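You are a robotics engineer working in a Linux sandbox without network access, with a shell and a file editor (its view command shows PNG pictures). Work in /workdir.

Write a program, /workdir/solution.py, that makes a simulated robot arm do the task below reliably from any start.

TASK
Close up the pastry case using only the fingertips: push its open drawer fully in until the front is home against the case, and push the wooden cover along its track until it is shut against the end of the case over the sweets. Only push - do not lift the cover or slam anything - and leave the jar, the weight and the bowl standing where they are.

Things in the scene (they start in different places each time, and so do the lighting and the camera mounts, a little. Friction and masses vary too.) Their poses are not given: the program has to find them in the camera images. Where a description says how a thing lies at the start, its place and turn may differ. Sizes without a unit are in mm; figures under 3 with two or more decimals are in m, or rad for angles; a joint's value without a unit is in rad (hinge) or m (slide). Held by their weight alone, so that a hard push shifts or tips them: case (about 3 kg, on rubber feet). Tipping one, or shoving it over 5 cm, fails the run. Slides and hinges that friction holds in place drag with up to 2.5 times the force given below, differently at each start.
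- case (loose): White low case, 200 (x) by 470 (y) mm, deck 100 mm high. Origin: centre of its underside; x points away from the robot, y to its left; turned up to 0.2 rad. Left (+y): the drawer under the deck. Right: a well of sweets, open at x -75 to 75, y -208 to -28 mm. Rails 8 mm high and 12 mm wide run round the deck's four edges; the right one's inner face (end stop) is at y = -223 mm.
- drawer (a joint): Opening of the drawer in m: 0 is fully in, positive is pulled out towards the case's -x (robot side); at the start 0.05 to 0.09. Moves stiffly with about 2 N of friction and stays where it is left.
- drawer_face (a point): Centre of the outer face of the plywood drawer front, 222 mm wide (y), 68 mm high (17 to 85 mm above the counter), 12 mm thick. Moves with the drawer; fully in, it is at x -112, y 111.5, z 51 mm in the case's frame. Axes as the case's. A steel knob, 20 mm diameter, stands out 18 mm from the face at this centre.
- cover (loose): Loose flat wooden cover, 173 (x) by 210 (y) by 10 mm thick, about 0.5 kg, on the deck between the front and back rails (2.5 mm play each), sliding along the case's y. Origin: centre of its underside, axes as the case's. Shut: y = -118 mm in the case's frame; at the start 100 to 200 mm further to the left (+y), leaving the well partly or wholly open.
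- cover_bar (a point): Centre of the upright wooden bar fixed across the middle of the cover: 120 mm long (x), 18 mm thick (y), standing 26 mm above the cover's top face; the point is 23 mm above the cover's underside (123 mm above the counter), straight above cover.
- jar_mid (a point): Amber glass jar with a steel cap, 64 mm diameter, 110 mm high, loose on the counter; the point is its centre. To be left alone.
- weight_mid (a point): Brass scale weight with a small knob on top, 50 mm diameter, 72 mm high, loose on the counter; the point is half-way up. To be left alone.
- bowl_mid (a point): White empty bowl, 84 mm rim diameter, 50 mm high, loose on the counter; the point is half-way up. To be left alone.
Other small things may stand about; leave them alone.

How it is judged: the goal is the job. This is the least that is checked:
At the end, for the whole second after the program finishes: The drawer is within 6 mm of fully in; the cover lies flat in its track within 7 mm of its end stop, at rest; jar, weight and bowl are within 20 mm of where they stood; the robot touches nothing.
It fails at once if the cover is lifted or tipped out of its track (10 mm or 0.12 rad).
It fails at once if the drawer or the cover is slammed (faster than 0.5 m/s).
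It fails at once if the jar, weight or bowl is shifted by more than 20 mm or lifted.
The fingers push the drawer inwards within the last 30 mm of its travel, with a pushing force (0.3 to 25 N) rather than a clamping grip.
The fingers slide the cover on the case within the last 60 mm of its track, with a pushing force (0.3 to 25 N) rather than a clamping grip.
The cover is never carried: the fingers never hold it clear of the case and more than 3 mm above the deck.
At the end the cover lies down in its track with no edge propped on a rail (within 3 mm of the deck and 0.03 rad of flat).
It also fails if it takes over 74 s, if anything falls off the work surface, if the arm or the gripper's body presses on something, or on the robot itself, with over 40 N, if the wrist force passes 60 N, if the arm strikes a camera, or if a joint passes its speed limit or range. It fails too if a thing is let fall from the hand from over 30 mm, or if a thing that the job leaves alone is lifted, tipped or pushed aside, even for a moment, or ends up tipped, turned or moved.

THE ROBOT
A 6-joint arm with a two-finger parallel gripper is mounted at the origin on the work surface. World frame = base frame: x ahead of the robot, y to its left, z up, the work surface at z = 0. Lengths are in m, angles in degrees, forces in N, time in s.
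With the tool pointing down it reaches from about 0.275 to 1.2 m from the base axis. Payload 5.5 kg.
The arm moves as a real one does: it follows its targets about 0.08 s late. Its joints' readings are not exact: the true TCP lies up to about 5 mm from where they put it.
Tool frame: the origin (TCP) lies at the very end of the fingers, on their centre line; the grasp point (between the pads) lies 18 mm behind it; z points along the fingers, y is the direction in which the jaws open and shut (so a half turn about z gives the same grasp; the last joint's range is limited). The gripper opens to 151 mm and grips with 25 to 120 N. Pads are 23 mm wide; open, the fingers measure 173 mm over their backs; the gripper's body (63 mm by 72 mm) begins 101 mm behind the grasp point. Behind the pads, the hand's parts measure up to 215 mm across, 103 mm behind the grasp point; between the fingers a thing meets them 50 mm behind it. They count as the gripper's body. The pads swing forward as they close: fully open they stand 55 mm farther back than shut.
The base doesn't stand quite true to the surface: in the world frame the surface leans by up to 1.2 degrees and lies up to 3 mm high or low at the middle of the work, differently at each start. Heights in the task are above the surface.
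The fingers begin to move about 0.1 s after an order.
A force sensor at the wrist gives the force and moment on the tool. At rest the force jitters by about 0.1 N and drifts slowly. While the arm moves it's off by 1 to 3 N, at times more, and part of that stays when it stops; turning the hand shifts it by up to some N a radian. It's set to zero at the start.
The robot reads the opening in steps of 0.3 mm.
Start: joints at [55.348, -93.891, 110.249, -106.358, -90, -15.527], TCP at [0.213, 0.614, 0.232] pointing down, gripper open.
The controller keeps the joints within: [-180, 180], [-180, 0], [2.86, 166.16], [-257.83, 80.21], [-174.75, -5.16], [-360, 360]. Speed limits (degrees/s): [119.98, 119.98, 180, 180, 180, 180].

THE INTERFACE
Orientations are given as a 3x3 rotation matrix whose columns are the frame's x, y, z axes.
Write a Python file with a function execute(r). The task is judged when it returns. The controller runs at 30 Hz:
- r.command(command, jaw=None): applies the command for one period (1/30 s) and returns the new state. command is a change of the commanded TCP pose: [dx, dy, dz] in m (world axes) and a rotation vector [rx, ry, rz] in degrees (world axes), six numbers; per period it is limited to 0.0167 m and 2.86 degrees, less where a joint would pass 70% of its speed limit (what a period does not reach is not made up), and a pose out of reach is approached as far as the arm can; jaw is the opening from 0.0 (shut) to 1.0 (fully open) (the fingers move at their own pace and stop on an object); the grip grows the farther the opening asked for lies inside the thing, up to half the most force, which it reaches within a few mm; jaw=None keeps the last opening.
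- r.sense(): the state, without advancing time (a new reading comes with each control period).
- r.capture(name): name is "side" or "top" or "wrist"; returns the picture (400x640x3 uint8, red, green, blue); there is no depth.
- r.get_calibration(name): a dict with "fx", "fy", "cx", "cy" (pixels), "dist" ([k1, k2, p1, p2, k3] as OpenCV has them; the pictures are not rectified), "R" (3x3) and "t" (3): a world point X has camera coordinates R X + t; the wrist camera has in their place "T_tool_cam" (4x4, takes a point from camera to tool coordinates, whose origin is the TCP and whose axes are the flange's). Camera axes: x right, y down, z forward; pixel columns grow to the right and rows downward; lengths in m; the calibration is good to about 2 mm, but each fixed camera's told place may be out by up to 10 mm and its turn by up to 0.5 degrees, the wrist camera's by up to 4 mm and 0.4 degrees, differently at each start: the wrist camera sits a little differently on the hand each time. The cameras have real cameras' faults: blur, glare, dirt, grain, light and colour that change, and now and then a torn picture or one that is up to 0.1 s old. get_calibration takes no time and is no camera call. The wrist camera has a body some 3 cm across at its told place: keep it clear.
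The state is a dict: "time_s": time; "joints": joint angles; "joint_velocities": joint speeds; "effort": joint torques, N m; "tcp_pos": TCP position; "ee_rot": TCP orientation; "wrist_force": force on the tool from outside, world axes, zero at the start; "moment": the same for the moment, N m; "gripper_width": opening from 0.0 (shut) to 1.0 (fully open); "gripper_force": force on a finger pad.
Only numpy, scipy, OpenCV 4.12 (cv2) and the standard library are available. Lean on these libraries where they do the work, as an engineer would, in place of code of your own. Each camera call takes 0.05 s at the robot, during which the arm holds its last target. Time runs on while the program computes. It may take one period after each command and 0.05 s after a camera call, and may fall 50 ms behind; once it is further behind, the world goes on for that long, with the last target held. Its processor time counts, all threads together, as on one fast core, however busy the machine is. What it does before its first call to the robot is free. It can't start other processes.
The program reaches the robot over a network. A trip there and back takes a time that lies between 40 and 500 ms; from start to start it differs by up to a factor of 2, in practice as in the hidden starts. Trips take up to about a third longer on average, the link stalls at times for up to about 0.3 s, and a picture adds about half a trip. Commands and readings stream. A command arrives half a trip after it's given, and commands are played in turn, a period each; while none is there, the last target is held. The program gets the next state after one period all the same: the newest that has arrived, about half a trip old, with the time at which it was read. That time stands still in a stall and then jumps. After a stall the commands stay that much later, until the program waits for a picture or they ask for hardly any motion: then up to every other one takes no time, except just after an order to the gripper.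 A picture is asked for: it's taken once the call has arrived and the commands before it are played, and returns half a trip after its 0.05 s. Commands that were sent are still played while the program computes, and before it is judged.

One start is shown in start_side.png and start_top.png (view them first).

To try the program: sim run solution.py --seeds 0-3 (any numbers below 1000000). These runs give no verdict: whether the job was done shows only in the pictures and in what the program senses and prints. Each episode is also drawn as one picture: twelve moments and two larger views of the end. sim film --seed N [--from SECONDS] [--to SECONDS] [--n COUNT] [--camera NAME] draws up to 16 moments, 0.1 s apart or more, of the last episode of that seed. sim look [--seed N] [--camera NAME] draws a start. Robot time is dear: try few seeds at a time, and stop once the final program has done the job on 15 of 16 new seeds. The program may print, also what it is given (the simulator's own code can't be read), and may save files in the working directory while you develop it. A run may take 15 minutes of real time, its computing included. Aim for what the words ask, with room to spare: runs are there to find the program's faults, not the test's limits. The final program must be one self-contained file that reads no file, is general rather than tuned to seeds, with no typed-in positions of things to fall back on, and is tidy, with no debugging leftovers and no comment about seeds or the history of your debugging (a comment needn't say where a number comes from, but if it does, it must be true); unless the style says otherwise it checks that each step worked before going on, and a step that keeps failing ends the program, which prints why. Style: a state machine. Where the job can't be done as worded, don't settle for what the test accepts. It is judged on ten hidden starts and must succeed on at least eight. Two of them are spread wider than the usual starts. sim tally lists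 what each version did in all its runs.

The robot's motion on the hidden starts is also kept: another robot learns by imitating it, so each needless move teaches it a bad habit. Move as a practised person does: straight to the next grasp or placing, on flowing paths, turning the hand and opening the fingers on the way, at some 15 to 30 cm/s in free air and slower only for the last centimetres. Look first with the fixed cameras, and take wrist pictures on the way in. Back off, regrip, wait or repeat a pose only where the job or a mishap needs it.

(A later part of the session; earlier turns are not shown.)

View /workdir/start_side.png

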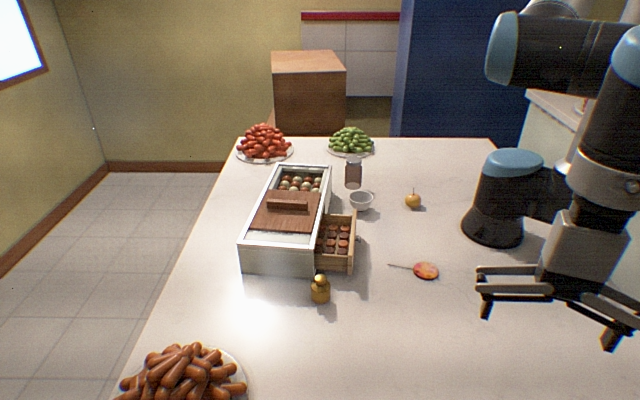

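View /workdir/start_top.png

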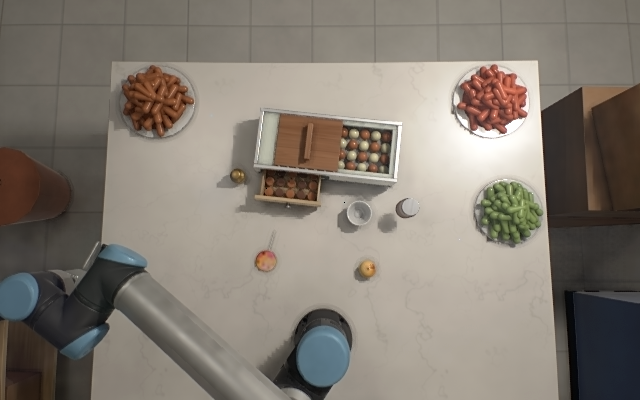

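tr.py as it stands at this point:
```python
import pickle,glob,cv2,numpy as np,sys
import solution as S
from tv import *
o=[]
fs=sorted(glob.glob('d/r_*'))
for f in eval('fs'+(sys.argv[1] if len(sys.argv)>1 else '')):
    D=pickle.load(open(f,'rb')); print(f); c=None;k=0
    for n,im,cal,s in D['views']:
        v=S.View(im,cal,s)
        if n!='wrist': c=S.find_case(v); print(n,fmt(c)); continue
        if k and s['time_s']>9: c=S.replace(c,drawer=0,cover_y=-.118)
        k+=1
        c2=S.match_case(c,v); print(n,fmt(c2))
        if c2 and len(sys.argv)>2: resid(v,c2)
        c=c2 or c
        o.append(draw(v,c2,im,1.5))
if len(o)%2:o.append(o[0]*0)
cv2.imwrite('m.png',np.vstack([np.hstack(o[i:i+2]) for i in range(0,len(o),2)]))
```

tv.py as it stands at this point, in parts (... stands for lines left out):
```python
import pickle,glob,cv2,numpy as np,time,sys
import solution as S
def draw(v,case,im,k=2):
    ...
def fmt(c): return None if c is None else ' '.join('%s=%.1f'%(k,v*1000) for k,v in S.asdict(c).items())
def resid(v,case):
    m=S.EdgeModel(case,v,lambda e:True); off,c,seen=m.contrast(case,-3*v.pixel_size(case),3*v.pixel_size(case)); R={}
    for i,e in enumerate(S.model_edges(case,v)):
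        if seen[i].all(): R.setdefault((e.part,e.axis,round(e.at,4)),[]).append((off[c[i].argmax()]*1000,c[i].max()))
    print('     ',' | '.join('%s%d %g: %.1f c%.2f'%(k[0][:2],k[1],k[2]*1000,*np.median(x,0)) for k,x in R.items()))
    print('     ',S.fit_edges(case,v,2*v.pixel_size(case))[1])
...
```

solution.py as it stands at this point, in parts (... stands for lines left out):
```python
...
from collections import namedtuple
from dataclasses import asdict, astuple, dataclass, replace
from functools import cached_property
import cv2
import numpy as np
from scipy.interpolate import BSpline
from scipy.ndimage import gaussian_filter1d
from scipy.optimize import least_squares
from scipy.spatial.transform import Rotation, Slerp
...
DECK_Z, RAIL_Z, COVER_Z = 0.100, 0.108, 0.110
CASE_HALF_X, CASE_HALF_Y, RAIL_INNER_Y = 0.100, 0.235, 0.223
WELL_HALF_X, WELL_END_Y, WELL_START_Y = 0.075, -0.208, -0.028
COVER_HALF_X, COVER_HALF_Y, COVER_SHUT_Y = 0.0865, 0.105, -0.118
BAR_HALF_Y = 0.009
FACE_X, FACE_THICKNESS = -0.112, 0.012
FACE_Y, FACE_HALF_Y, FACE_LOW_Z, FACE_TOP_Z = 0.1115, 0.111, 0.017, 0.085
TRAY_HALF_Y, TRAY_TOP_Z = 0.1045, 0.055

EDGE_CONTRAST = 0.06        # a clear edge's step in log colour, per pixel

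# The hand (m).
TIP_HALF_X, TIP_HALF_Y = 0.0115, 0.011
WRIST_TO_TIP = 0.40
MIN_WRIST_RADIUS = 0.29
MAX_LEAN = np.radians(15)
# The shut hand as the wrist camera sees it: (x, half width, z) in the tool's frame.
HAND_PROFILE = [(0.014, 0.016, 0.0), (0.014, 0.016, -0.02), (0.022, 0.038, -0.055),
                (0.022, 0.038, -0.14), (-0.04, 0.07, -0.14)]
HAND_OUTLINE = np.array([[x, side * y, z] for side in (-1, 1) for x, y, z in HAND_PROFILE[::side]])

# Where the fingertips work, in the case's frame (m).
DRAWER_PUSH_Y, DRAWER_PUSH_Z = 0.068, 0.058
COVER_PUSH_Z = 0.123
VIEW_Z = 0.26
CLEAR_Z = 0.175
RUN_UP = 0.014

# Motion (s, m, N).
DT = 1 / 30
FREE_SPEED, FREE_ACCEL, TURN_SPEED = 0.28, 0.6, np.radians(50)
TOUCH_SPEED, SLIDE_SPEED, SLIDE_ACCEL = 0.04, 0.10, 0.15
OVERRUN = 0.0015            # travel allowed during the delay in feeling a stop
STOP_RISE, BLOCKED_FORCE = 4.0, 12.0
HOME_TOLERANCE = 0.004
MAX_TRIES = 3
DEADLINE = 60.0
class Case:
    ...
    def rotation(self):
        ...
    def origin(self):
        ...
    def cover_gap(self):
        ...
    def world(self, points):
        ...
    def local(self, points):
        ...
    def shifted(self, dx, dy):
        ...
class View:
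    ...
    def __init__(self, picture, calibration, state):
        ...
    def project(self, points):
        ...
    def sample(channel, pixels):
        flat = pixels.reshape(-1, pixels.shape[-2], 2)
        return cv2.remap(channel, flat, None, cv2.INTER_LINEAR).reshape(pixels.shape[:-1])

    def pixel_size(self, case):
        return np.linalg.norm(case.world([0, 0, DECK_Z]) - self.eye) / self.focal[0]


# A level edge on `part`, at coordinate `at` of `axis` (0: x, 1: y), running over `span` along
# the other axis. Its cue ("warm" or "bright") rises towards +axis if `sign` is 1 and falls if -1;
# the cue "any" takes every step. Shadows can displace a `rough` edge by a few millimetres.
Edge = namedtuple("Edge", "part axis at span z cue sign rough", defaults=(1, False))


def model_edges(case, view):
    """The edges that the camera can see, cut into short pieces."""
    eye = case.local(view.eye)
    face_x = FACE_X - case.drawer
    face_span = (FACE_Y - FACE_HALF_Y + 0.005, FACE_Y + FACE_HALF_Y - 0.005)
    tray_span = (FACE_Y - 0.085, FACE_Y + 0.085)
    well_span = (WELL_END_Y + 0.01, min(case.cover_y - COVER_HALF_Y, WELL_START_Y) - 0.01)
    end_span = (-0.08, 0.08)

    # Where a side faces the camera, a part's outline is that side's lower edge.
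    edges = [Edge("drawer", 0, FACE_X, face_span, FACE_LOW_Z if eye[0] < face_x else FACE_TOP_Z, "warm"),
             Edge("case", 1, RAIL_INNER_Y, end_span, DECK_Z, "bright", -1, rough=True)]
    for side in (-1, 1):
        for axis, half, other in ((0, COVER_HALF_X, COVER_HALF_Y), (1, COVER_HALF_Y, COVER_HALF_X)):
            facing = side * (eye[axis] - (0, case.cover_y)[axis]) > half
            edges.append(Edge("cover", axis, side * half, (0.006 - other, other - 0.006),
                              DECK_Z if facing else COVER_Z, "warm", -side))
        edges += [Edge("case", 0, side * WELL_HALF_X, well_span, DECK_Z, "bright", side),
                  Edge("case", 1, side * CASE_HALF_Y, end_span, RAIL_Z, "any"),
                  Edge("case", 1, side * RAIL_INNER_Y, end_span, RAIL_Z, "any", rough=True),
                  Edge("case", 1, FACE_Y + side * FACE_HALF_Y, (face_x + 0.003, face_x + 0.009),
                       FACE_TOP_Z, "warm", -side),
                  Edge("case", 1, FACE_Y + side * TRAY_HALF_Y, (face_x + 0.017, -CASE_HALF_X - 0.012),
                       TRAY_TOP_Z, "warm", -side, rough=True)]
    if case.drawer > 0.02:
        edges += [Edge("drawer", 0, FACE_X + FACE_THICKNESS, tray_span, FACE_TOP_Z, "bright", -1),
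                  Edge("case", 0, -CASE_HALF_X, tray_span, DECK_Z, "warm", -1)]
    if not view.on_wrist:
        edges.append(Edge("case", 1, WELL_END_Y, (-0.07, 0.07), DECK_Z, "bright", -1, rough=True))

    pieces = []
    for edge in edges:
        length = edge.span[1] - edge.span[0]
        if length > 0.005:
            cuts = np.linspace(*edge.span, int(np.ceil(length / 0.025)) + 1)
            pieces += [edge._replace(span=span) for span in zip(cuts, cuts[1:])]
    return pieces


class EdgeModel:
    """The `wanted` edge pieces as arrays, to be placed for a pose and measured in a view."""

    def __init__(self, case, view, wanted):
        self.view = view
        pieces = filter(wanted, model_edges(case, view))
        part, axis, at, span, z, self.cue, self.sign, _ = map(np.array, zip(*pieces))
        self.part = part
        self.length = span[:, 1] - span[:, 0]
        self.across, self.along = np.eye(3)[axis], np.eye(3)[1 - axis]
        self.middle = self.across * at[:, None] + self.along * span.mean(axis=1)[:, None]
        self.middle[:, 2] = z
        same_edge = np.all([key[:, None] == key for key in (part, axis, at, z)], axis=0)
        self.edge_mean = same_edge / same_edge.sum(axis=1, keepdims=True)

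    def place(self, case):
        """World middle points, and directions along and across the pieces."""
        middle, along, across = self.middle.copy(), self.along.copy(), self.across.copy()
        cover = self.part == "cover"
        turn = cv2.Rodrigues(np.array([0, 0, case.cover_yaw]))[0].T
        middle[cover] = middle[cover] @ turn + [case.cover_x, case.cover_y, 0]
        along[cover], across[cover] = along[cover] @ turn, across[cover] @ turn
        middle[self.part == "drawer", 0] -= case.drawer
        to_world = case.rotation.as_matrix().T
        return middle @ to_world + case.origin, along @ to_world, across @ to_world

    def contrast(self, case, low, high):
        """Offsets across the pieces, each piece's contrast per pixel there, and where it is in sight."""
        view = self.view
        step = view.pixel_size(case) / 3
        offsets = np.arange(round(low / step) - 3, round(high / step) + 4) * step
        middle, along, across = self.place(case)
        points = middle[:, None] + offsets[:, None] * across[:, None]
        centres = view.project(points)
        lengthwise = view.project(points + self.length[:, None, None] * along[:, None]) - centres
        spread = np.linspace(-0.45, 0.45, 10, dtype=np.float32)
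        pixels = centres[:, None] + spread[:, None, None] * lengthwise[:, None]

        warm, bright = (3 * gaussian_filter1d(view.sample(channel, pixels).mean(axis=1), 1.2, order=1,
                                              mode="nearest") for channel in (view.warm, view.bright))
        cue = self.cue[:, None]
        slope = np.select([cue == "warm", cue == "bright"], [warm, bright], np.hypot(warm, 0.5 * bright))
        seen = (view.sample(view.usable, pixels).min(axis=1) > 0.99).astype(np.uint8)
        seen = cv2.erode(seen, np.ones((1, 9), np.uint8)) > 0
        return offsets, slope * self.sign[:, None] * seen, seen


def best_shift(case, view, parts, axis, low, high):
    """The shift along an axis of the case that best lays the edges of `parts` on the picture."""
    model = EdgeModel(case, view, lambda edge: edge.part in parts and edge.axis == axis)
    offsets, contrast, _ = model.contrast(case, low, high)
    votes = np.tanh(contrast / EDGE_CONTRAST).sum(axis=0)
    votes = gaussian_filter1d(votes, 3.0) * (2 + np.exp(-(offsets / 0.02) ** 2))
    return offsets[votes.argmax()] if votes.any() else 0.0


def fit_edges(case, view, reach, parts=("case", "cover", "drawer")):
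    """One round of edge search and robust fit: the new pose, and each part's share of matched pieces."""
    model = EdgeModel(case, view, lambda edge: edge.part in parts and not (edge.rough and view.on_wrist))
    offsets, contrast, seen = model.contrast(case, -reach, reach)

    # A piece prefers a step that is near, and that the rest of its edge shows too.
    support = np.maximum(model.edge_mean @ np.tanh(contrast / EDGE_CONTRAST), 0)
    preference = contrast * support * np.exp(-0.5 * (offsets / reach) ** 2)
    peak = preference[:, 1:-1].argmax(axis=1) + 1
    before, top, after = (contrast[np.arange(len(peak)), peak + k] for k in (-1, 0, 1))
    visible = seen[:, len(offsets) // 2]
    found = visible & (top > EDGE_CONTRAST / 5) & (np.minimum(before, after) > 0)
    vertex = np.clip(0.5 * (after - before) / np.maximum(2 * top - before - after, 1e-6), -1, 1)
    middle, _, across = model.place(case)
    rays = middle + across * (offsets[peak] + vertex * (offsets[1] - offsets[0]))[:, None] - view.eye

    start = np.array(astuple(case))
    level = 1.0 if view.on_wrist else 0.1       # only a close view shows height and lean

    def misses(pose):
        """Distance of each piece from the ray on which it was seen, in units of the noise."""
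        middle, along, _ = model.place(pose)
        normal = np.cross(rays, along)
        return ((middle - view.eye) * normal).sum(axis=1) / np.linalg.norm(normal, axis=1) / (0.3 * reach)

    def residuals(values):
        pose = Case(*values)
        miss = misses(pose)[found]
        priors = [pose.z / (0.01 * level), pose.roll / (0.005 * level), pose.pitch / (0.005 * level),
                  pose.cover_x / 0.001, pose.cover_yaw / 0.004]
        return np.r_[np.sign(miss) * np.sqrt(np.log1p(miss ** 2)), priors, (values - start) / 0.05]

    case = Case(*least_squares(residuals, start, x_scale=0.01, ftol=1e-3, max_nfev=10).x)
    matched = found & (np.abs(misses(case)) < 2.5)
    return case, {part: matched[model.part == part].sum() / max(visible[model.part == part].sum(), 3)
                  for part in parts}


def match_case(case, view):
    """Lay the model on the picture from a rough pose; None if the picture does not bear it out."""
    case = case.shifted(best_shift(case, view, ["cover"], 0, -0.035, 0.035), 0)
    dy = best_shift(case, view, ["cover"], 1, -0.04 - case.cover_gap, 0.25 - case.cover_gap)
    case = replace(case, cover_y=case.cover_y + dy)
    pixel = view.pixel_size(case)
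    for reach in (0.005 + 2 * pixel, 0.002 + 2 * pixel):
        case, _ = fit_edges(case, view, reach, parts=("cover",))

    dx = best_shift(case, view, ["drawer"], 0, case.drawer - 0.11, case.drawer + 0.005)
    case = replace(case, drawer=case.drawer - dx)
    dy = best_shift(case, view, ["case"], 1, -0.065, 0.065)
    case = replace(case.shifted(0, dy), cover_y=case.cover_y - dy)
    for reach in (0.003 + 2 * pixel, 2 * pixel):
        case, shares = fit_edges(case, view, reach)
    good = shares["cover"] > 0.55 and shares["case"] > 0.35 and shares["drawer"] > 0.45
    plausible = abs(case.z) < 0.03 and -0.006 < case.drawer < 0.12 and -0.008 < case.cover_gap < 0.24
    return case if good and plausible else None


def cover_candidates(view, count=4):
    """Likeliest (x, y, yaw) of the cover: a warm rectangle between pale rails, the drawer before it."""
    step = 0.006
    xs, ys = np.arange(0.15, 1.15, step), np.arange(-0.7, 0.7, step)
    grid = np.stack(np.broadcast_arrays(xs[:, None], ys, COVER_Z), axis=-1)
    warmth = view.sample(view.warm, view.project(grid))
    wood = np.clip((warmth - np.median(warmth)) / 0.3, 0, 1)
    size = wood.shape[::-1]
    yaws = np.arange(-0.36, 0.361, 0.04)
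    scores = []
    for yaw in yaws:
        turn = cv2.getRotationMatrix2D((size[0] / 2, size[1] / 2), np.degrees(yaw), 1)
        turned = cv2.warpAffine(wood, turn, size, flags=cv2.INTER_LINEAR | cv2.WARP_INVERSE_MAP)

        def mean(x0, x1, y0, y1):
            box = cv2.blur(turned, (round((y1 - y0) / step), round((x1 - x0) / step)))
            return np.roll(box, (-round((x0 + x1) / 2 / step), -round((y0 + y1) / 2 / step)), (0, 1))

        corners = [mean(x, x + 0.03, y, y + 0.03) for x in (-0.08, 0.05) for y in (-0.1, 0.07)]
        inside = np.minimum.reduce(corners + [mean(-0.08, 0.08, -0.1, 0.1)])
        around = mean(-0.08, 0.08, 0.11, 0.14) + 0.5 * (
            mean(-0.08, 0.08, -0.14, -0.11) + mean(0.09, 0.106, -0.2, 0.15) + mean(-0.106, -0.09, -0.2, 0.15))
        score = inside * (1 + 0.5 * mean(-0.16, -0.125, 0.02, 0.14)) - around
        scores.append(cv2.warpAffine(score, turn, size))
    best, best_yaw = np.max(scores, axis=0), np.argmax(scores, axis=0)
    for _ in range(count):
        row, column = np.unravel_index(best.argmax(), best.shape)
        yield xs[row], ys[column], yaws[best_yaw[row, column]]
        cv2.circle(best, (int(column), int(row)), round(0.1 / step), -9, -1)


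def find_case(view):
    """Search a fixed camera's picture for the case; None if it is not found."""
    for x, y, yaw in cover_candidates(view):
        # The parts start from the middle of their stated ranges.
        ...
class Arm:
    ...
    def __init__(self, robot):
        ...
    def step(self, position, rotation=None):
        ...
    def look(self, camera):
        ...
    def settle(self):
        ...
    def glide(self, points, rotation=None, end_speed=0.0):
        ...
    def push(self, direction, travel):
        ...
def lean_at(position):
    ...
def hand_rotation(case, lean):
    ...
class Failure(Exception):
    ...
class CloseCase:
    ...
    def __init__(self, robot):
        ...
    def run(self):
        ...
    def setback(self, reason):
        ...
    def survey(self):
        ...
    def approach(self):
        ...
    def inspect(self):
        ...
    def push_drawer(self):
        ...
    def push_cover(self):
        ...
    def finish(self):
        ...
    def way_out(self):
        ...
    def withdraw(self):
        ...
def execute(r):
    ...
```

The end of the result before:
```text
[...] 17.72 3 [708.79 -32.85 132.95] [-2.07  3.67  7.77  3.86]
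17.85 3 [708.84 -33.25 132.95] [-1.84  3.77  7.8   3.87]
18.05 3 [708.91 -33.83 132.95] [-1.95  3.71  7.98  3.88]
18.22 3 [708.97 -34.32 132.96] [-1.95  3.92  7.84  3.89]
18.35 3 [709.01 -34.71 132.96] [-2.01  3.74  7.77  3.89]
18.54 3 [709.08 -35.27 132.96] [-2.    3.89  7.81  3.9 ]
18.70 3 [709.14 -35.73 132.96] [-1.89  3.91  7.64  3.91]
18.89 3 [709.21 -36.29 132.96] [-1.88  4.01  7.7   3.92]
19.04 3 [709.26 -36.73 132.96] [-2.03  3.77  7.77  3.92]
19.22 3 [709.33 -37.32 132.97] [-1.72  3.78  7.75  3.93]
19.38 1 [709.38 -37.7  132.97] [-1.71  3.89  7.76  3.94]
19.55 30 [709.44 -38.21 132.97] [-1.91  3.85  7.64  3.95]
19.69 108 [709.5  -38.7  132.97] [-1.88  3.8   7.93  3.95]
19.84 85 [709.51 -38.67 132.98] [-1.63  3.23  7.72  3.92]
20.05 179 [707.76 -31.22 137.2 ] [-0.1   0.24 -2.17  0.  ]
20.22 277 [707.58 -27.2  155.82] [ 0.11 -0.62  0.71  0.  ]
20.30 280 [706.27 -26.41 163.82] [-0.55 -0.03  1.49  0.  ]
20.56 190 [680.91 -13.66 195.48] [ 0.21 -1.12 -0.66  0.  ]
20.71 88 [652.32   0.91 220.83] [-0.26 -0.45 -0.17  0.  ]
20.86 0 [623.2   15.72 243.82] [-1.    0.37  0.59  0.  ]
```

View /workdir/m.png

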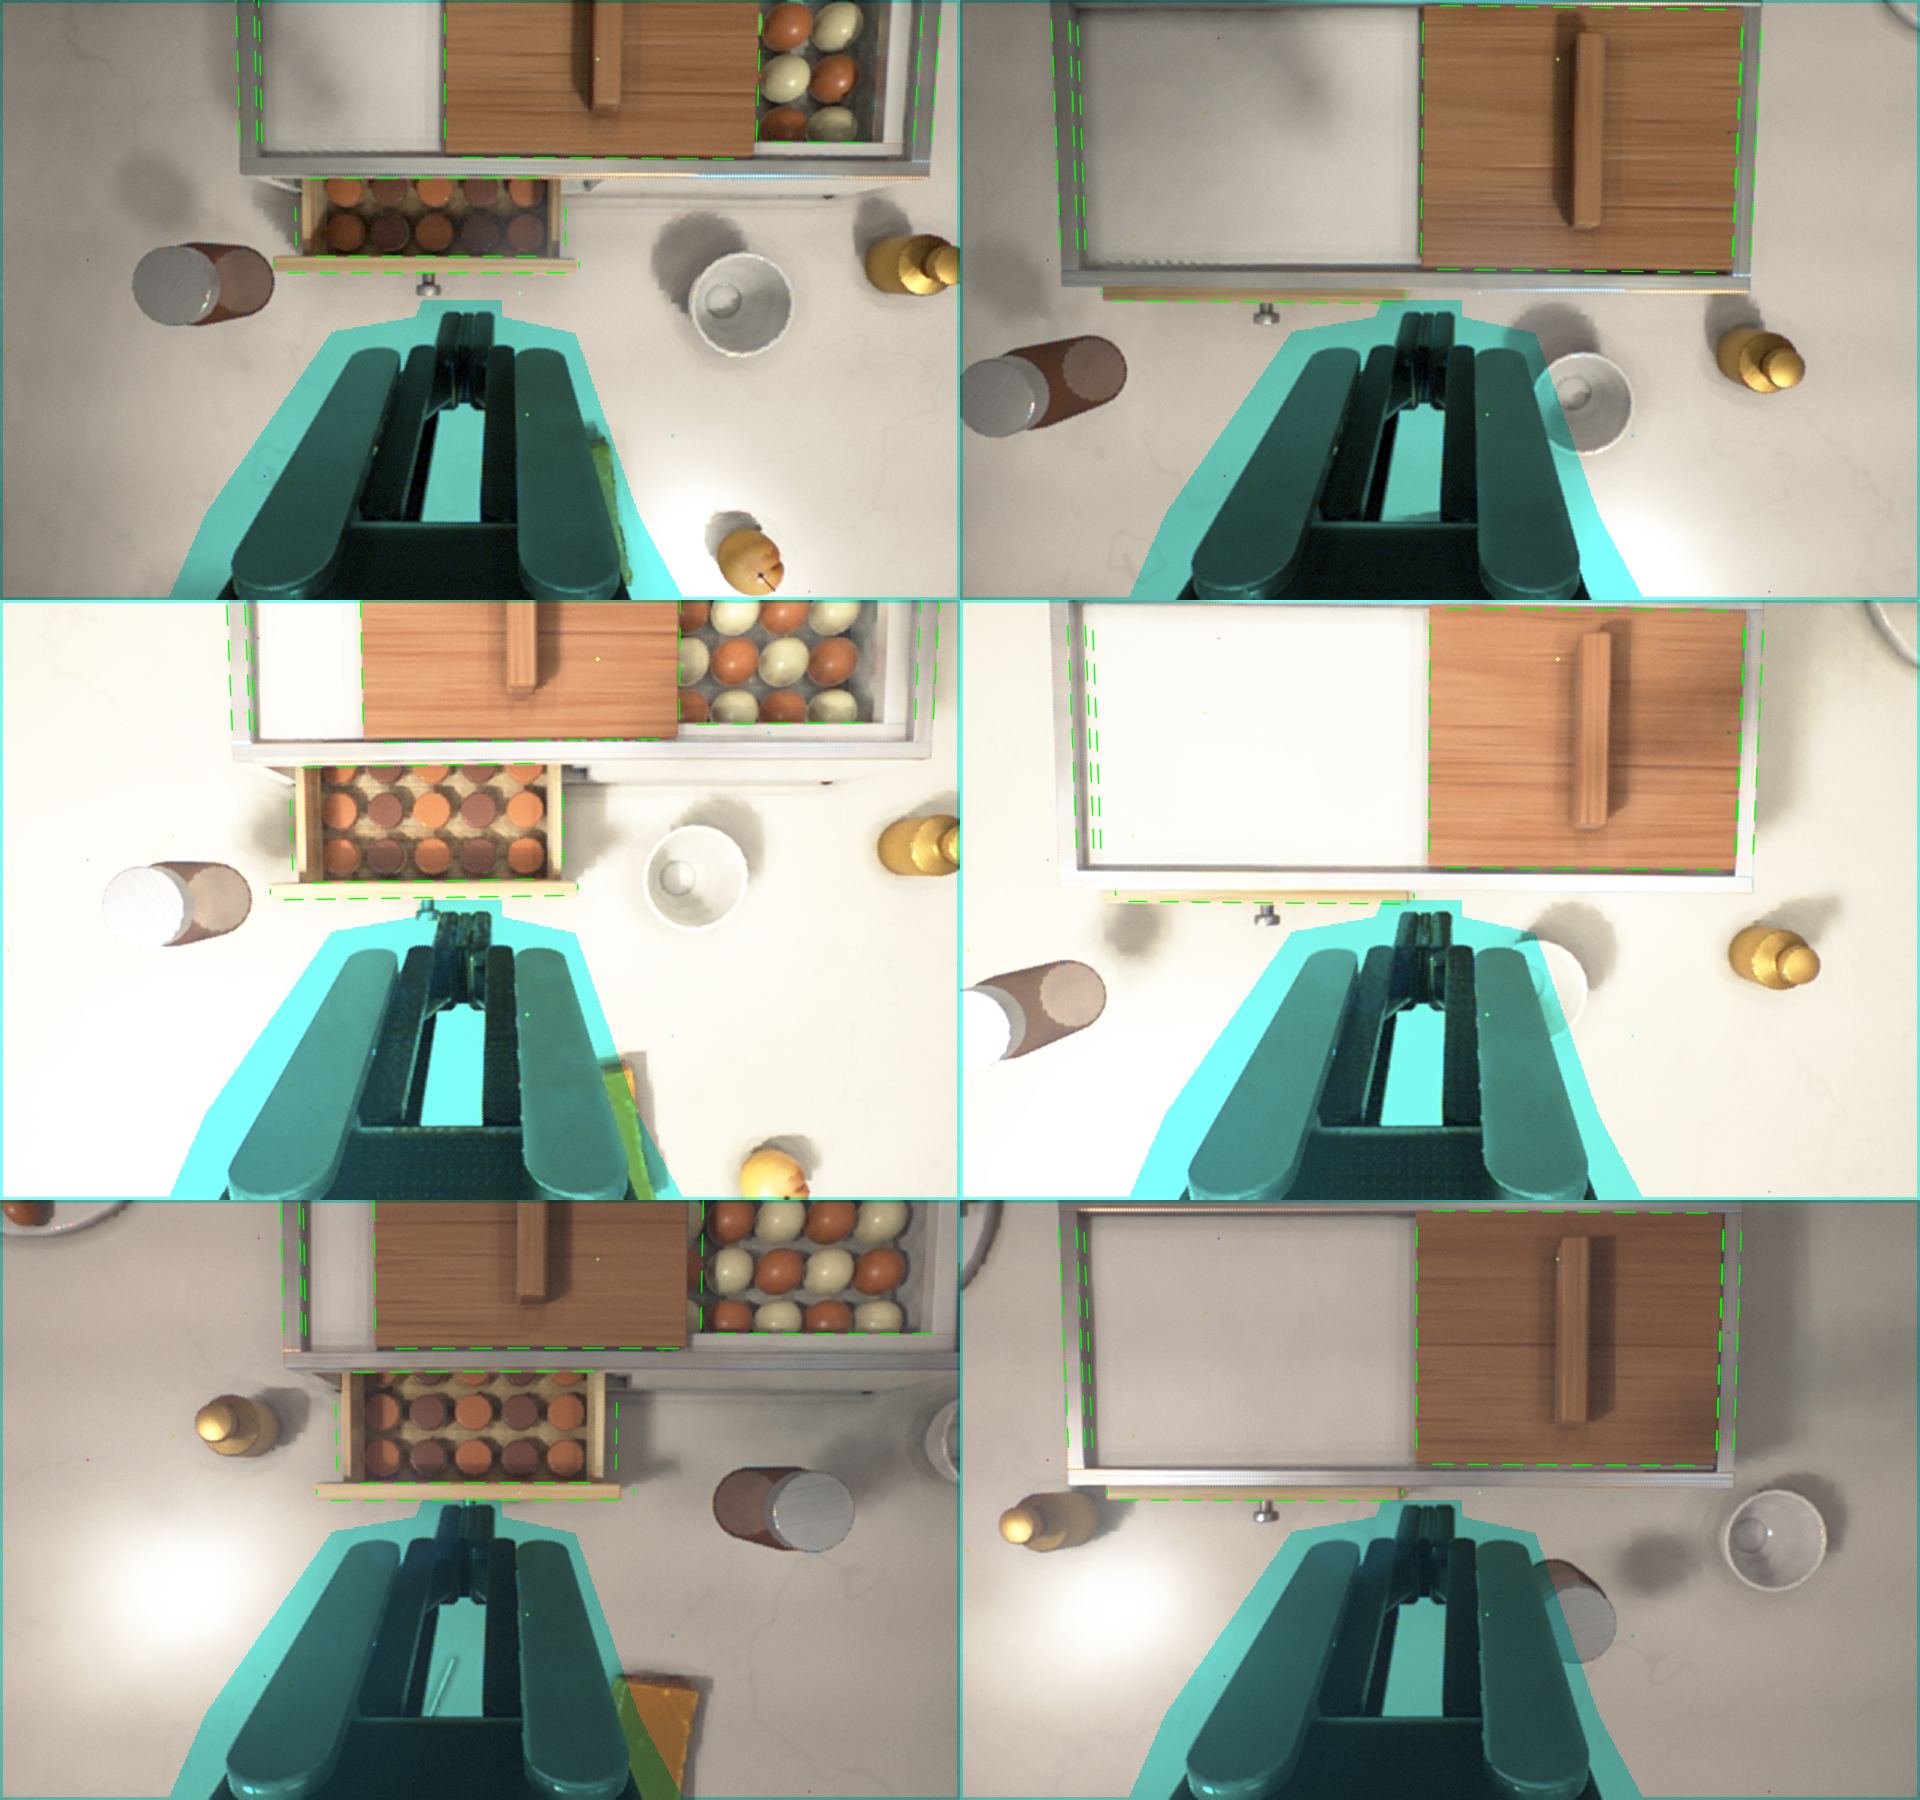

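```bash
cd /workdir; python3 - <<'E'
s=open('solution.py').read()
def rep(a,b):
    global s
    assert s.count(a)==1,a
    s=s.replace(a,b)
a=s.index("# A level edge on"); b=s.index("def cover_candidates")
s=s[:a]+'''# A level edge on `part`, at coordinate `at` of `axis` (0: x, 1: y), running over `span` along
# the other axis. Its cue ("warm" or "bright") rises towards +axis if `sign` is 1 and falls if -1;
# the cue "any" takes every step. Shadows can displace a `rough` edge by a few millimetres.
Edge = namedtuple("Edge", "part axis at span z cue sign rough", defaults=(1, False))


def model_edges(case, view):
    """The edges that the camera can see, cut into short pieces."""
    eye = case.local(view.eye)
    face_x = FACE_X - case.drawer
    face_span = (FACE_Y - FACE_HALF_Y + 0.005, FACE_Y + FACE_HALF_Y - 0.005)
    tray_span = (FACE_Y - 0.085, FACE_Y + 0.085)
    well_span = (WELL_END_Y + 0.01, min(case.cover_y - COVER_HALF_Y, WELL_START_Y) - 0.01)
    end_span = (-0.084, 0.084)

    # Where a side faces the camera, a part's outline is that side's lower edge.
    edges = [Edge("drawer", 0, FACE_X, face_span, FACE_LOW_Z if eye[0] < face_x else FACE_TOP_Z, "warm"),
             Edge("case", 1, RAIL_INNER_Y, end_span, DECK_Z, "bright", -1, rough=True)]
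    for side in (-1, 1):
        for axis, half, other in ((0, COVER_HALF_X, COVER_HALF_Y), (1, COVER_HALF_Y, COVER_HALF_X)):
            facing = side * (eye[axis] - (0, case.cover_y)[axis]) > half
            edges.append(Edge("cover", axis, side * half, (0.002 - other, other - 0.002),
                              DECK_Z if facing else COVER_Z, "warm", -side))
        edges += [Edge("case", 0, side * WELL_HALF_X, well_span, DECK_Z, "bright", side),
                  Edge("case", 1, FACE_Y + side * FACE_HALF_Y, (face_x + 0.003, face_x + 0.009),
                       FACE_TOP_Z, "warm", -side),
                  Edge("case", 1, FACE_Y + side * TRAY_HALF_Y, (face_x + 0.017, -CASE_HALF_X - 0.012),
                       TRAY_TOP_Z, "warm", -side, rough=True)]
        if view.on_wrist:
            edges += [Edge("case", 1, side * CASE_HALF_Y, end_span, RAIL_Z, "any"),
                      Edge("case", 1, side * RAIL_INNER_Y, end_span, RAIL_Z, "any", rough=True)]
    if case.drawer > 0.02:
        edges += [Edge("drawer", 0, FACE_X + FACE_THICKNESS, tray_span, FACE_TOP_Z, "bright", -1),
                  Edge("case", 0, -CASE_HALF_X, tray_span, DECK_Z, "warm", -1)]
    if not view.on_wrist:
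        edges.append(Edge("case", 1, WELL_END_Y, (-0.07, 0.07), DECK_Z, "bright", -1, rough=True))

    pieces = []
    for edge in edges:
        length = edge.span[1] - edge.span[0]
        if length > 0.005:
            cuts = np.linspace(*edge.span, int(np.ceil(length / (12 * view.pixel_size(case)))) + 1)
            pieces += [edge._replace(span=span) for span in zip(cuts, cuts[1:])]
    return pieces


class EdgeModel:
    """The `wanted` edge pieces as arrays, to be placed for a pose and measured in a view."""

    def __init__(self, case, view, wanted):
        self.view = view
        pieces = list(filter(wanted, model_edges(case, view)))
        self.part, axis, at, span, z, self.cue, self.sign, _ = map(np.array, zip(*pieces))
        self.length = span[:, 1] - span[:, 0]
        self.across, self.along = np.eye(3)[axis], np.eye(3)[1 - axis]
        self.middle = self.across * at[:, None] + self.along * span.mean(axis=1)[:, None]
        self.middle[:, 2] = z
        _, edge = np.unique(np.c_[axis, at, z, self.part == "drawer"], axis=0, return_inverse=True)
        self.members = (np.arange(edge.max() + 1)[:, None] == edge.ravel()).astype(float)

    def place(self, case):
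        """World middle points, and directions along and across the pieces."""
        middle, along, across = self.middle.copy(), self.along.copy(), self.across.copy()
        cover = self.part == "cover"
        turn = cv2.Rodrigues(np.array([0, 0, case.cover_yaw]))[0].T
        middle[cover] = middle[cover] @ turn + [case.cover_x, case.cover_y, 0]
        along[cover], across[cover] = along[cover] @ turn, across[cover] @ turn
        middle[self.part == "drawer", 0] -= case.drawer
        to_world = case.rotation.as_matrix().T
        return middle @ to_world + case.origin, along @ to_world, across @ to_world

    def contrast(self, case, low, high):
        """Offsets across the pieces, each piece's contrast there (1: clear), and where it is in sight."""
        view = self.view
        step = view.pixel_size(case) / 2
        offsets = np.arange(round(low / step) - 2, round(high / step) + 3) * step
        middle, along, across = self.place(case)
        points = middle[:, None] + offsets[:, None] * across[:, None]
        centres = view.project(points)
        lengthwise = view.project(points + self.length[:, None, None] * along[:, None]) - centres
        spread = np.linspace(-0.4, 0.4, 5, dtype=np.float32)
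        pixels = centres[:, None] + spread[:, None, None] * lengthwise[:, None]

        warm, bright = (2 / clear * gaussian_filter1d(view.sample(channel, pixels).mean(axis=1), 1.0,
                                                      order=1, mode="nearest")
                        for channel, clear in ((view.warm, CLEAR_WARM), (view.bright, CLEAR_BRIGHT)))
        cue = self.cue[:, None]
        slope = np.select([cue == "warm", cue == "bright"], [warm, bright], np.hypot(warm, bright))
        seen = (view.sample(view.usable, pixels).min(axis=1) > 0.99).astype(np.uint8)
        seen = cv2.erode(seen, np.ones((1, 7), np.uint8)) > 0
        return offsets, slope * self.sign[:, None] * seen, seen

    def evidence(self, contrast, seen):
        """For each whole edge, the share of its length that shows a step at each offset."""
        return self.members @ np.tanh(contrast) / np.maximum(self.members @ seen, 1)


def nearness(offsets):
    """A mild preference for small corrections."""
    return 1 + 0.15 * np.exp(-(offsets / 0.02) ** 2)


def shift_in_x(case, view, part, low, high):
    """The shift along the case's x that best lays a part's long edges on the picture."""
    model = EdgeModel(case, view, lambda edge: edge.part == part and edge.axis == 0)
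    offsets, contrast, _ = model.contrast(case, low, high)
    votes = gaussian_filter1d(np.tanh(contrast).sum(axis=0), 2.0) * nearness(offsets)
    return offsets[votes.argmax()] if votes.any() else 0.0


def align_in_y(case, view):
    """Search the height, the case's y and the cover's y together, so that all cross edges agree."""
    rises = np.arange(-0.02, 0.0201, 0.001) - case.z if view.on_wrist else np.zeros(1)
    eye = case.local(view.eye)
    total, shifts = -0.1 * ((rises + case.z) / 0.015) ** 2, {}
    for part, low, high in (("case", -0.06, 0.06), ("cover", -0.04 - case.cover_gap, 0.25 - case.cover_gap)):
        model = EdgeModel(case, view, lambda edge: edge.part == part and edge.axis == 1)
        offsets, contrast, seen = model.contrast(case, low, high)
        evidence = gaussian_filter1d(model.evidence(contrast, seen), 1.5)
        places = case.local(model.place(case)[0])[model.members.argmax(axis=1)]
        votes = np.zeros((len(rises), len(offsets)))
        for profile, (_, y, z) in zip(evidence, places):
            # An edge that lies higher appears farther from the point under the camera.
            spread = (eye[2] - z) / (eye[2] - z - rises[:, None])
            votes += np.interp(eye[1] + (y + offsets - eye[1]) * spread - y, offsets, profile)
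        votes *= nearness(offsets)
        total = total + votes.max(axis=1)
        shifts[part] = offsets[votes.argmax(axis=1)]
    best = total.argmax()
    dy = shifts["case"][best]
    return replace(case.shifted(0, dy), z=case.z + rises[best], cover_y=case.cover_y + shifts["cover"][best] - dy)


def fit_edges(case, view, reach, wanted):
    """One round of edge search and robust fit: the new pose, and each part's share of matched pieces."""
    model = EdgeModel(case, view, wanted)
    offsets, contrast, seen = model.contrast(case, -reach, reach)

    # A piece prefers a step that is near, and that the rest of its edge shows too.
    support = np.maximum(model.members.T @ model.evidence(contrast, seen), 0)
    preference = contrast * support * np.exp(-0.5 * (offsets / reach) ** 2)
    peak = preference[:, 1:-1].argmax(axis=1) + 1
    before, top, after = (contrast[np.arange(len(peak)), peak + k] for k in (-1, 0, 1))
    visible = seen[:, len(offsets) // 2]
    found = visible & (top > 0.2) & (np.minimum(before, after) > 0)
    vertex = np.clip(0.5 * (after - before) / np.maximum(2 * top - before - after, 1e-6), -1, 1)
    middle, _, across = model.place(case)
    rays = middle + across * (offsets[peak] + vertex * (offsets[1] - offsets[0]))[:, None] - view.eye

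    start = np.array(astuple(case))
    level = 1.0 if view.on_wrist else 0.1       # only a close view shows height and lean

    def misses(pose):
        """Distance of each piece from the ray on which it was seen, in units of the noise."""
        middle, along, _ = model.place(pose)
        normal = np.cross(rays, along)
        return ((middle - view.eye) * normal).sum(axis=1) / np.linalg.norm(normal, axis=1) / (0.35 * reach)

    def residuals(values):
        pose = Case(*values)
        miss = misses(pose)[found]
        priors = [pose.z / (0.01 * level), pose.roll / (0.004 * level), pose.pitch / (0.004 * level),
                  pose.cover_x / 0.0007, pose.cover_yaw / 0.003]
        return np.r_[np.sign(miss) * np.sqrt(np.log1p(miss ** 2)), priors, (values - start) / 0.02]

    case = Case(*least_squares(residuals, start, x_scale=0.01, ftol=1e-3, max_nfev=10).x)
    matched = found & (np.abs(misses(case)) < 2.5)
    return case, {part: matched[model.part == part].sum() / max(visible[model.part == part].sum(), 3)
                  for part in set(model.part)}


def match_case(case, view):
    """Lay the model on the picture from a rough pose; None if the picture does not bear it out."""
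    pixel = view.pixel_size(case)
    case = case.shifted(shift_in_x(case, view, "cover", -0.04, 0.04), 0)
    case, _ = fit_edges(case, view, 0.004 + 2 * pixel, lambda edge: edge.part == "cover" and edge.axis == 0)
    dx = shift_in_x(case, view, "drawer", case.drawer - 0.11, case.drawer + 0.005)
    case = replace(case, drawer=case.drawer - dx)
    case, _ = fit_edges(case, view, 0.002 + 2 * pixel, lambda edge: edge.axis == 0)
    case = align_in_y(case, view)
    for reach in (3 * pixel, 2 * pixel):
        case, shares = fit_edges(case, view, reach, lambda edge: not (edge.rough and view.on_wrist))
    good = shares["cover"] > 0.55 and shares["case"] > 0.35 and shares["drawer"] > 0.45
    plausible = abs(case.z) < 0.025 and -0.006 < case.drawer < 0.12 and -0.008 < case.cover_gap < 0.24
    return case if good and plausible else None


'''+s[b:]
rep("EDGE_CONTRAST = 0.06        # a clear edge's step in log colour, per pixel","# The step per pixel of a clear edge, in log warmth and log brightness.\nCLEAR_WARM, CLEAR_BRIGHT = 0.06, 0.10")
rep("0.1045, 0.055","0.101, 0.055")
rep("DRAWER_PUSH_Z = 0.068, 0.058","DRAWER_PUSH_Z = 0.06, 0.058")
open('solution.py','w').write(s)
s=open('tv.py').read()
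s=s.replace("S.fit_edges(case,v,2*v.pixel_size(case))[1]","{str(k):round(float(x),2) for k,x in S.fit_edges(case,v,2*v.pixel_size(case),lambda e: not(e.rough and v.on_wrist))[1].items()}").replace("round(e.at,4))","round(e.at,4),e.z)")
open('tv.py','w').write(s)
E
python3 tv.py | grep -v '^      [dc]'; python3 tr.py '' 1
```

View /workdir/m.png

```text
1 x=615.1 y=59.2 yaw=-163.5 cover_y=26.1 drawer=71.9 z=0.3 roll=-0.0 pitch=-0.0 cover_x=0.6 cover_yaw=-0.2 0.4789137840270996
      {'cover': 1.0, 'drawer': 0.91, 'case': 0.64}
0 x=619.2 y=75.8 yaw=-156.9 cover_y=1.4 drawer=72.8 z=0.1 roll=0.0 pitch=0.0 cover_x=0.4 cover_yaw=-0.4 0.2894752025604248
      {'cover': 1.0, 'drawer': 1.0, 'case': 1.0}
2 x=605.6 y=69.6 yaw=-170.7 cover_y=0.1 drawer=75.9 z=-5.1 roll=1.7 pitch=0.7 cover_x=0.5 cover_yaw=-0.4 0.22515034675598145
      {'cover': 1.0, 'drawer': 1.0, 'case': 1.0}
3 x=605.7 y=71.3 yaw=-168.4 cover_y=-0.5 drawer=75.8 z=-5.9 roll=1.2 pitch=-0.2 cover_x=0.5 cover_yaw=0.8 0.19843411445617676
      {'cover': 0.97, 'drawer': 1.0, 'case': 1.0}
4 x=605.9 y=71.1 yaw=-170.7 cover_y=-0.1 drawer=76.2 z=-7.5 roll=1.9 pitch=0.1 cover_x=-0.2 cover_yaw=-3.3 0.22846102714538574
      {'cover': 1.0, 'drawer': 0.91, 'case': 1.0}
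8 x=607.4 y=71.7 yaw=-168.5 cover_y=0.1 drawer=-0.3 z=-2.3 roll=1.4 pitch=0.1 cover_x=0.4 cover_yaw=2.0 0.21663689613342285
      {'cover': 1.0, 'drawer': 1.0, 'case': 1.0}
9 None 0.24789023399353027
1 x=606.5 y=3.8 yaw=188.4 cover_y=33.1 drawer=61.2 z=-0.1 roll=0.0 pitch=-0.0 cover_x=0.4 cover_yaw=0.2 0.2664473056793213
      {'cover': 1.0, 'drawer': 1.0, 'case': 0.75}
0 x=602.9 y=-12.6 yaw=179.8 cover_y=64.7 drawer=60.2 z=-0.3 roll=0.0 pitch=0.0 cover_x=0.3 cover_yaw=-0.0 0.26055073738098145
      {'cover': 1.0, 'drawer': 1.0, 'case': 0.75}
2 x=610.7 y=-26.8 yaw=178.9 cover_y=63.8 drawer=64.4 z=-6.6 roll=-0.6 pitch=-0.9 cover_x=-0.4 cover_yaw=1.7 0.2222282886505127
      {'cover': 0.97, 'drawer': 1.0, 'case': 1.0}
3 x=610.7 y=-25.1 yaw=178.5 cover_y=63.9 drawer=64.8 z=-6.6 roll=-0.7 pitch=-2.1 cover_x=-1.3 cover_yaw=2.1 0.20165419578552246
      {'cover': 0.97, 'drawer': 1.0, 'case': 0.97}
4 None 0.24217438697814941
8 x=613.3 y=-23.6 yaw=177.1 cover_y=63.2 drawer=2.6 z=-5.4 roll=0.8 pitch=1.8 cover_x=0.5 cover_yaw=-2.4 0.22036075592041016
      {'cover': 1.0, 'drawer': 1.0, 'case': 0.96}
9 x=614.1 y=-25.7 yaw=179.9 cover_y=64.0 drawer=0.8 z=-7.1 roll=3.6 pitch=3.4 cover_x=-0.3 cover_yaw=-2.1 0.25801968574523926
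      {'cover': 1.0, 'drawer': 1.0, 'case': 0.97}
d/r_1799217966808.pkl
top x=653.8 y=-59.7 yaw=-178.7 cover_y=-14.8 drawer=52.2 z=0.1 roll=-0.0 pitch=-0.0 cover_x=0.3 cover_yaw=-0.4
wrist x=660.2 y=-69.2 yaw=-179.9 cover_y=-10.2 drawer=54.0 z=-6.5 roll=-2.3 pitch=-1.0 cover_x=0.2 cover_yaw=-1.7
      dr0 -112: 0.0 c1.09 | ca1 223: -2.3 c0.63 | co0 -86.5: 0.0 c2.80 | co1 -105: 0.6 c1.53 | ca0 -75: 0.6 c3.80 | ca1 0.5: 2.3 c0.71 | ca1 10.5: 1.7 c1.05 | ca1 -235: 0.0 c1.67 | ca1 -223: 0.6 c0.90 | co1 105: 0.0 c2.69 | ca1 222.5: -0.6 c1.52 | ca1 212.5: -0.6 c1.28 | ca1 235: 0.0 c0.76 | ca1 223: -1.7 c0.55 | dr0 -100: 0.0 c3.29 | ca0 -100: -0.6 c2.92
      {'case': 0.97, 'drawer': 1.0, 'cover': 1.0}
wrist x=661.1 y=-69.2 yaw=-190.6 cover_y=-116.4 drawer=-0.1 z=-8.2 roll=-2.0 pitch=0.6 cover_x=-0.0 cover_yaw=1.3
      dr0 -112: 0.0 c1.10 | ca1 223: -0.5 c0.56 | co0 -86.5: 0.0 c1.77 | co1 -105: 0.0 c2.24 | ca1 0.5: 1.1 c0.78 | ca1 -235: 0.0 c1.24 | ca1 -223: 0.5 c2.30 | co1 105: 0.0 c2.08 | ca1 222.5: -1.6 c1.23 | ca1 235: 0.0 c1.24 | ca1 223: -1.1 c0.37
      {'case': 1.0, 'drawer': 1.0, 'cover': 0.93}
d/r_1799217983613.pkl
top x=704.4 y=-54.2 yaw=-207.7 cover_y=38.7 drawer=81.4 z=-0.1 roll=-0.0 pitch=-0.0 cover_x=0.5 cover_yaw=0.2
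wrist x=693.7 y=-56.6 yaw=-179.6 cover_y=40.6 drawer=79.9 z=-2.5 roll=-2.4 pitch=0.8 cover_x=2.0 cover_yaw=-2.2
      dr0 -112: -0.3 c0.51 | ca1 223: -3.4 c1.23 | co0 -86.5: 0.3 c3.48 | co1 -105: 1.1 c1.22 | ca0 -75: 0.3 c2.65 | ca1 0.5: 1.1 c0.79 | ca1 10.5: 0.0 c0.40 | ca1 -235: 0.0 c0.48 | ca1 -223: 1.1 c0.50 | co1 105: 0.0 c2.50 | ca1 222.5: 1.7 c0.25 | ca1 212.5: 1.1 c0.74 | ca1 235: 0.0 c0.34 | ca1 223: -1.1 c0.93 | dr0 -100: 0.0 c2.74 | ca0 -100: -0.6 c2.43
      {'case': 1.0, 'drawer': 0.96, 'cover': 0.93}
wrist x=695.2 y=-57.3 yaw=-185.8 cover_y=-117.9 drawer=0.3 z=-4.0 roll=16.4 pitch=2.2 cover_x=-0.0 cover_yaw=0.2
      dr0 -112: 0.0 c0.83 | ca1 223: -3.2 c1.21 | co0 -86.5: 0.0 c2.13 | co1 -105: 0.5 c2.40 | ca1 0.5: -2.1 c0.65 | ca1 -235: -0.5 c0.60 | ca1 -223: -0.5 c2.62 | co1 105: -0.5 c2.61 | ca1 222.5: 0.0 c0.46 | ca1 235: 0.5 c0.50 | ca1 223: 0.5 c0.92
      {'case': 0.83, 'drawer': 0.93, 'cover': 1.0}
d/r_1799218002999.pkl
top x=707.5 y=76.3 yaw=112.7 cover_y=68.8 drawer=77.1 z=-0.2 roll=0.0 pitch=0.0 cover_x=0.5 cover_yaw=-0.5
wrist x=696.9 y=72.3 yaw=121.7 cover_y=67.1 drawer=78.1 z=-7.7 roll=-0.8 pitch=1.5 cover_x=1.9 cover_yaw=-1.1
      dr0 -112: -1.2 c1.43 | ca1 223: -4.0 c1.46 | co0 -86.5: 0.0 c2.48 | co1 -105: 0.0 c1.24 | ca0 -75: 0.0 c2.50 | ca1 0.5: -0.6 c1.76 | ca1 10.5: -4.0 c0.59 | co1 105: 0.0 c1.75 | ca1 222.5: 0.6 c0.76 | ca1 212.5: -2.3 c1.00 | ca1 235: 0.0 c0.69 | ca1 223: 0.0 c1.24 | dr0 -100: 0.0 c2.40 | ca0 -100: -1.2 c1.39
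      {'case': 1.0, 'drawer': 1.0, 'cover': 0.93}
wrist x=697.5 y=71.4 yaw=116.0 cover_y=-116.4 drawer=1.8 z=-8.1 roll=2.7 pitch=5.4 cover_x=-0.0 cover_yaw=-0.2
      dr0 -112: 0.0 c0.97 | ca1 223: -3.8 c1.10 | co0 -86.5: 0.5 c2.06 | co1 -105: 0.0 c1.90 | ca1 0.5: -3.3 c0.57 | ca1 -235: 0.0 c0.51 | ca1 -223: -0.5 c2.28 | co0 86.5: -0.3 c1.85 | co1 105: 0.0 c1.71 | ca1 222.5: 1.6 c0.99 | ca1 235: 0.0 c0.74 | ca1 223: 1.1 c1.40
      {'case': 1.0, 'drawer': 1.0, 'cover': 1.0}
```

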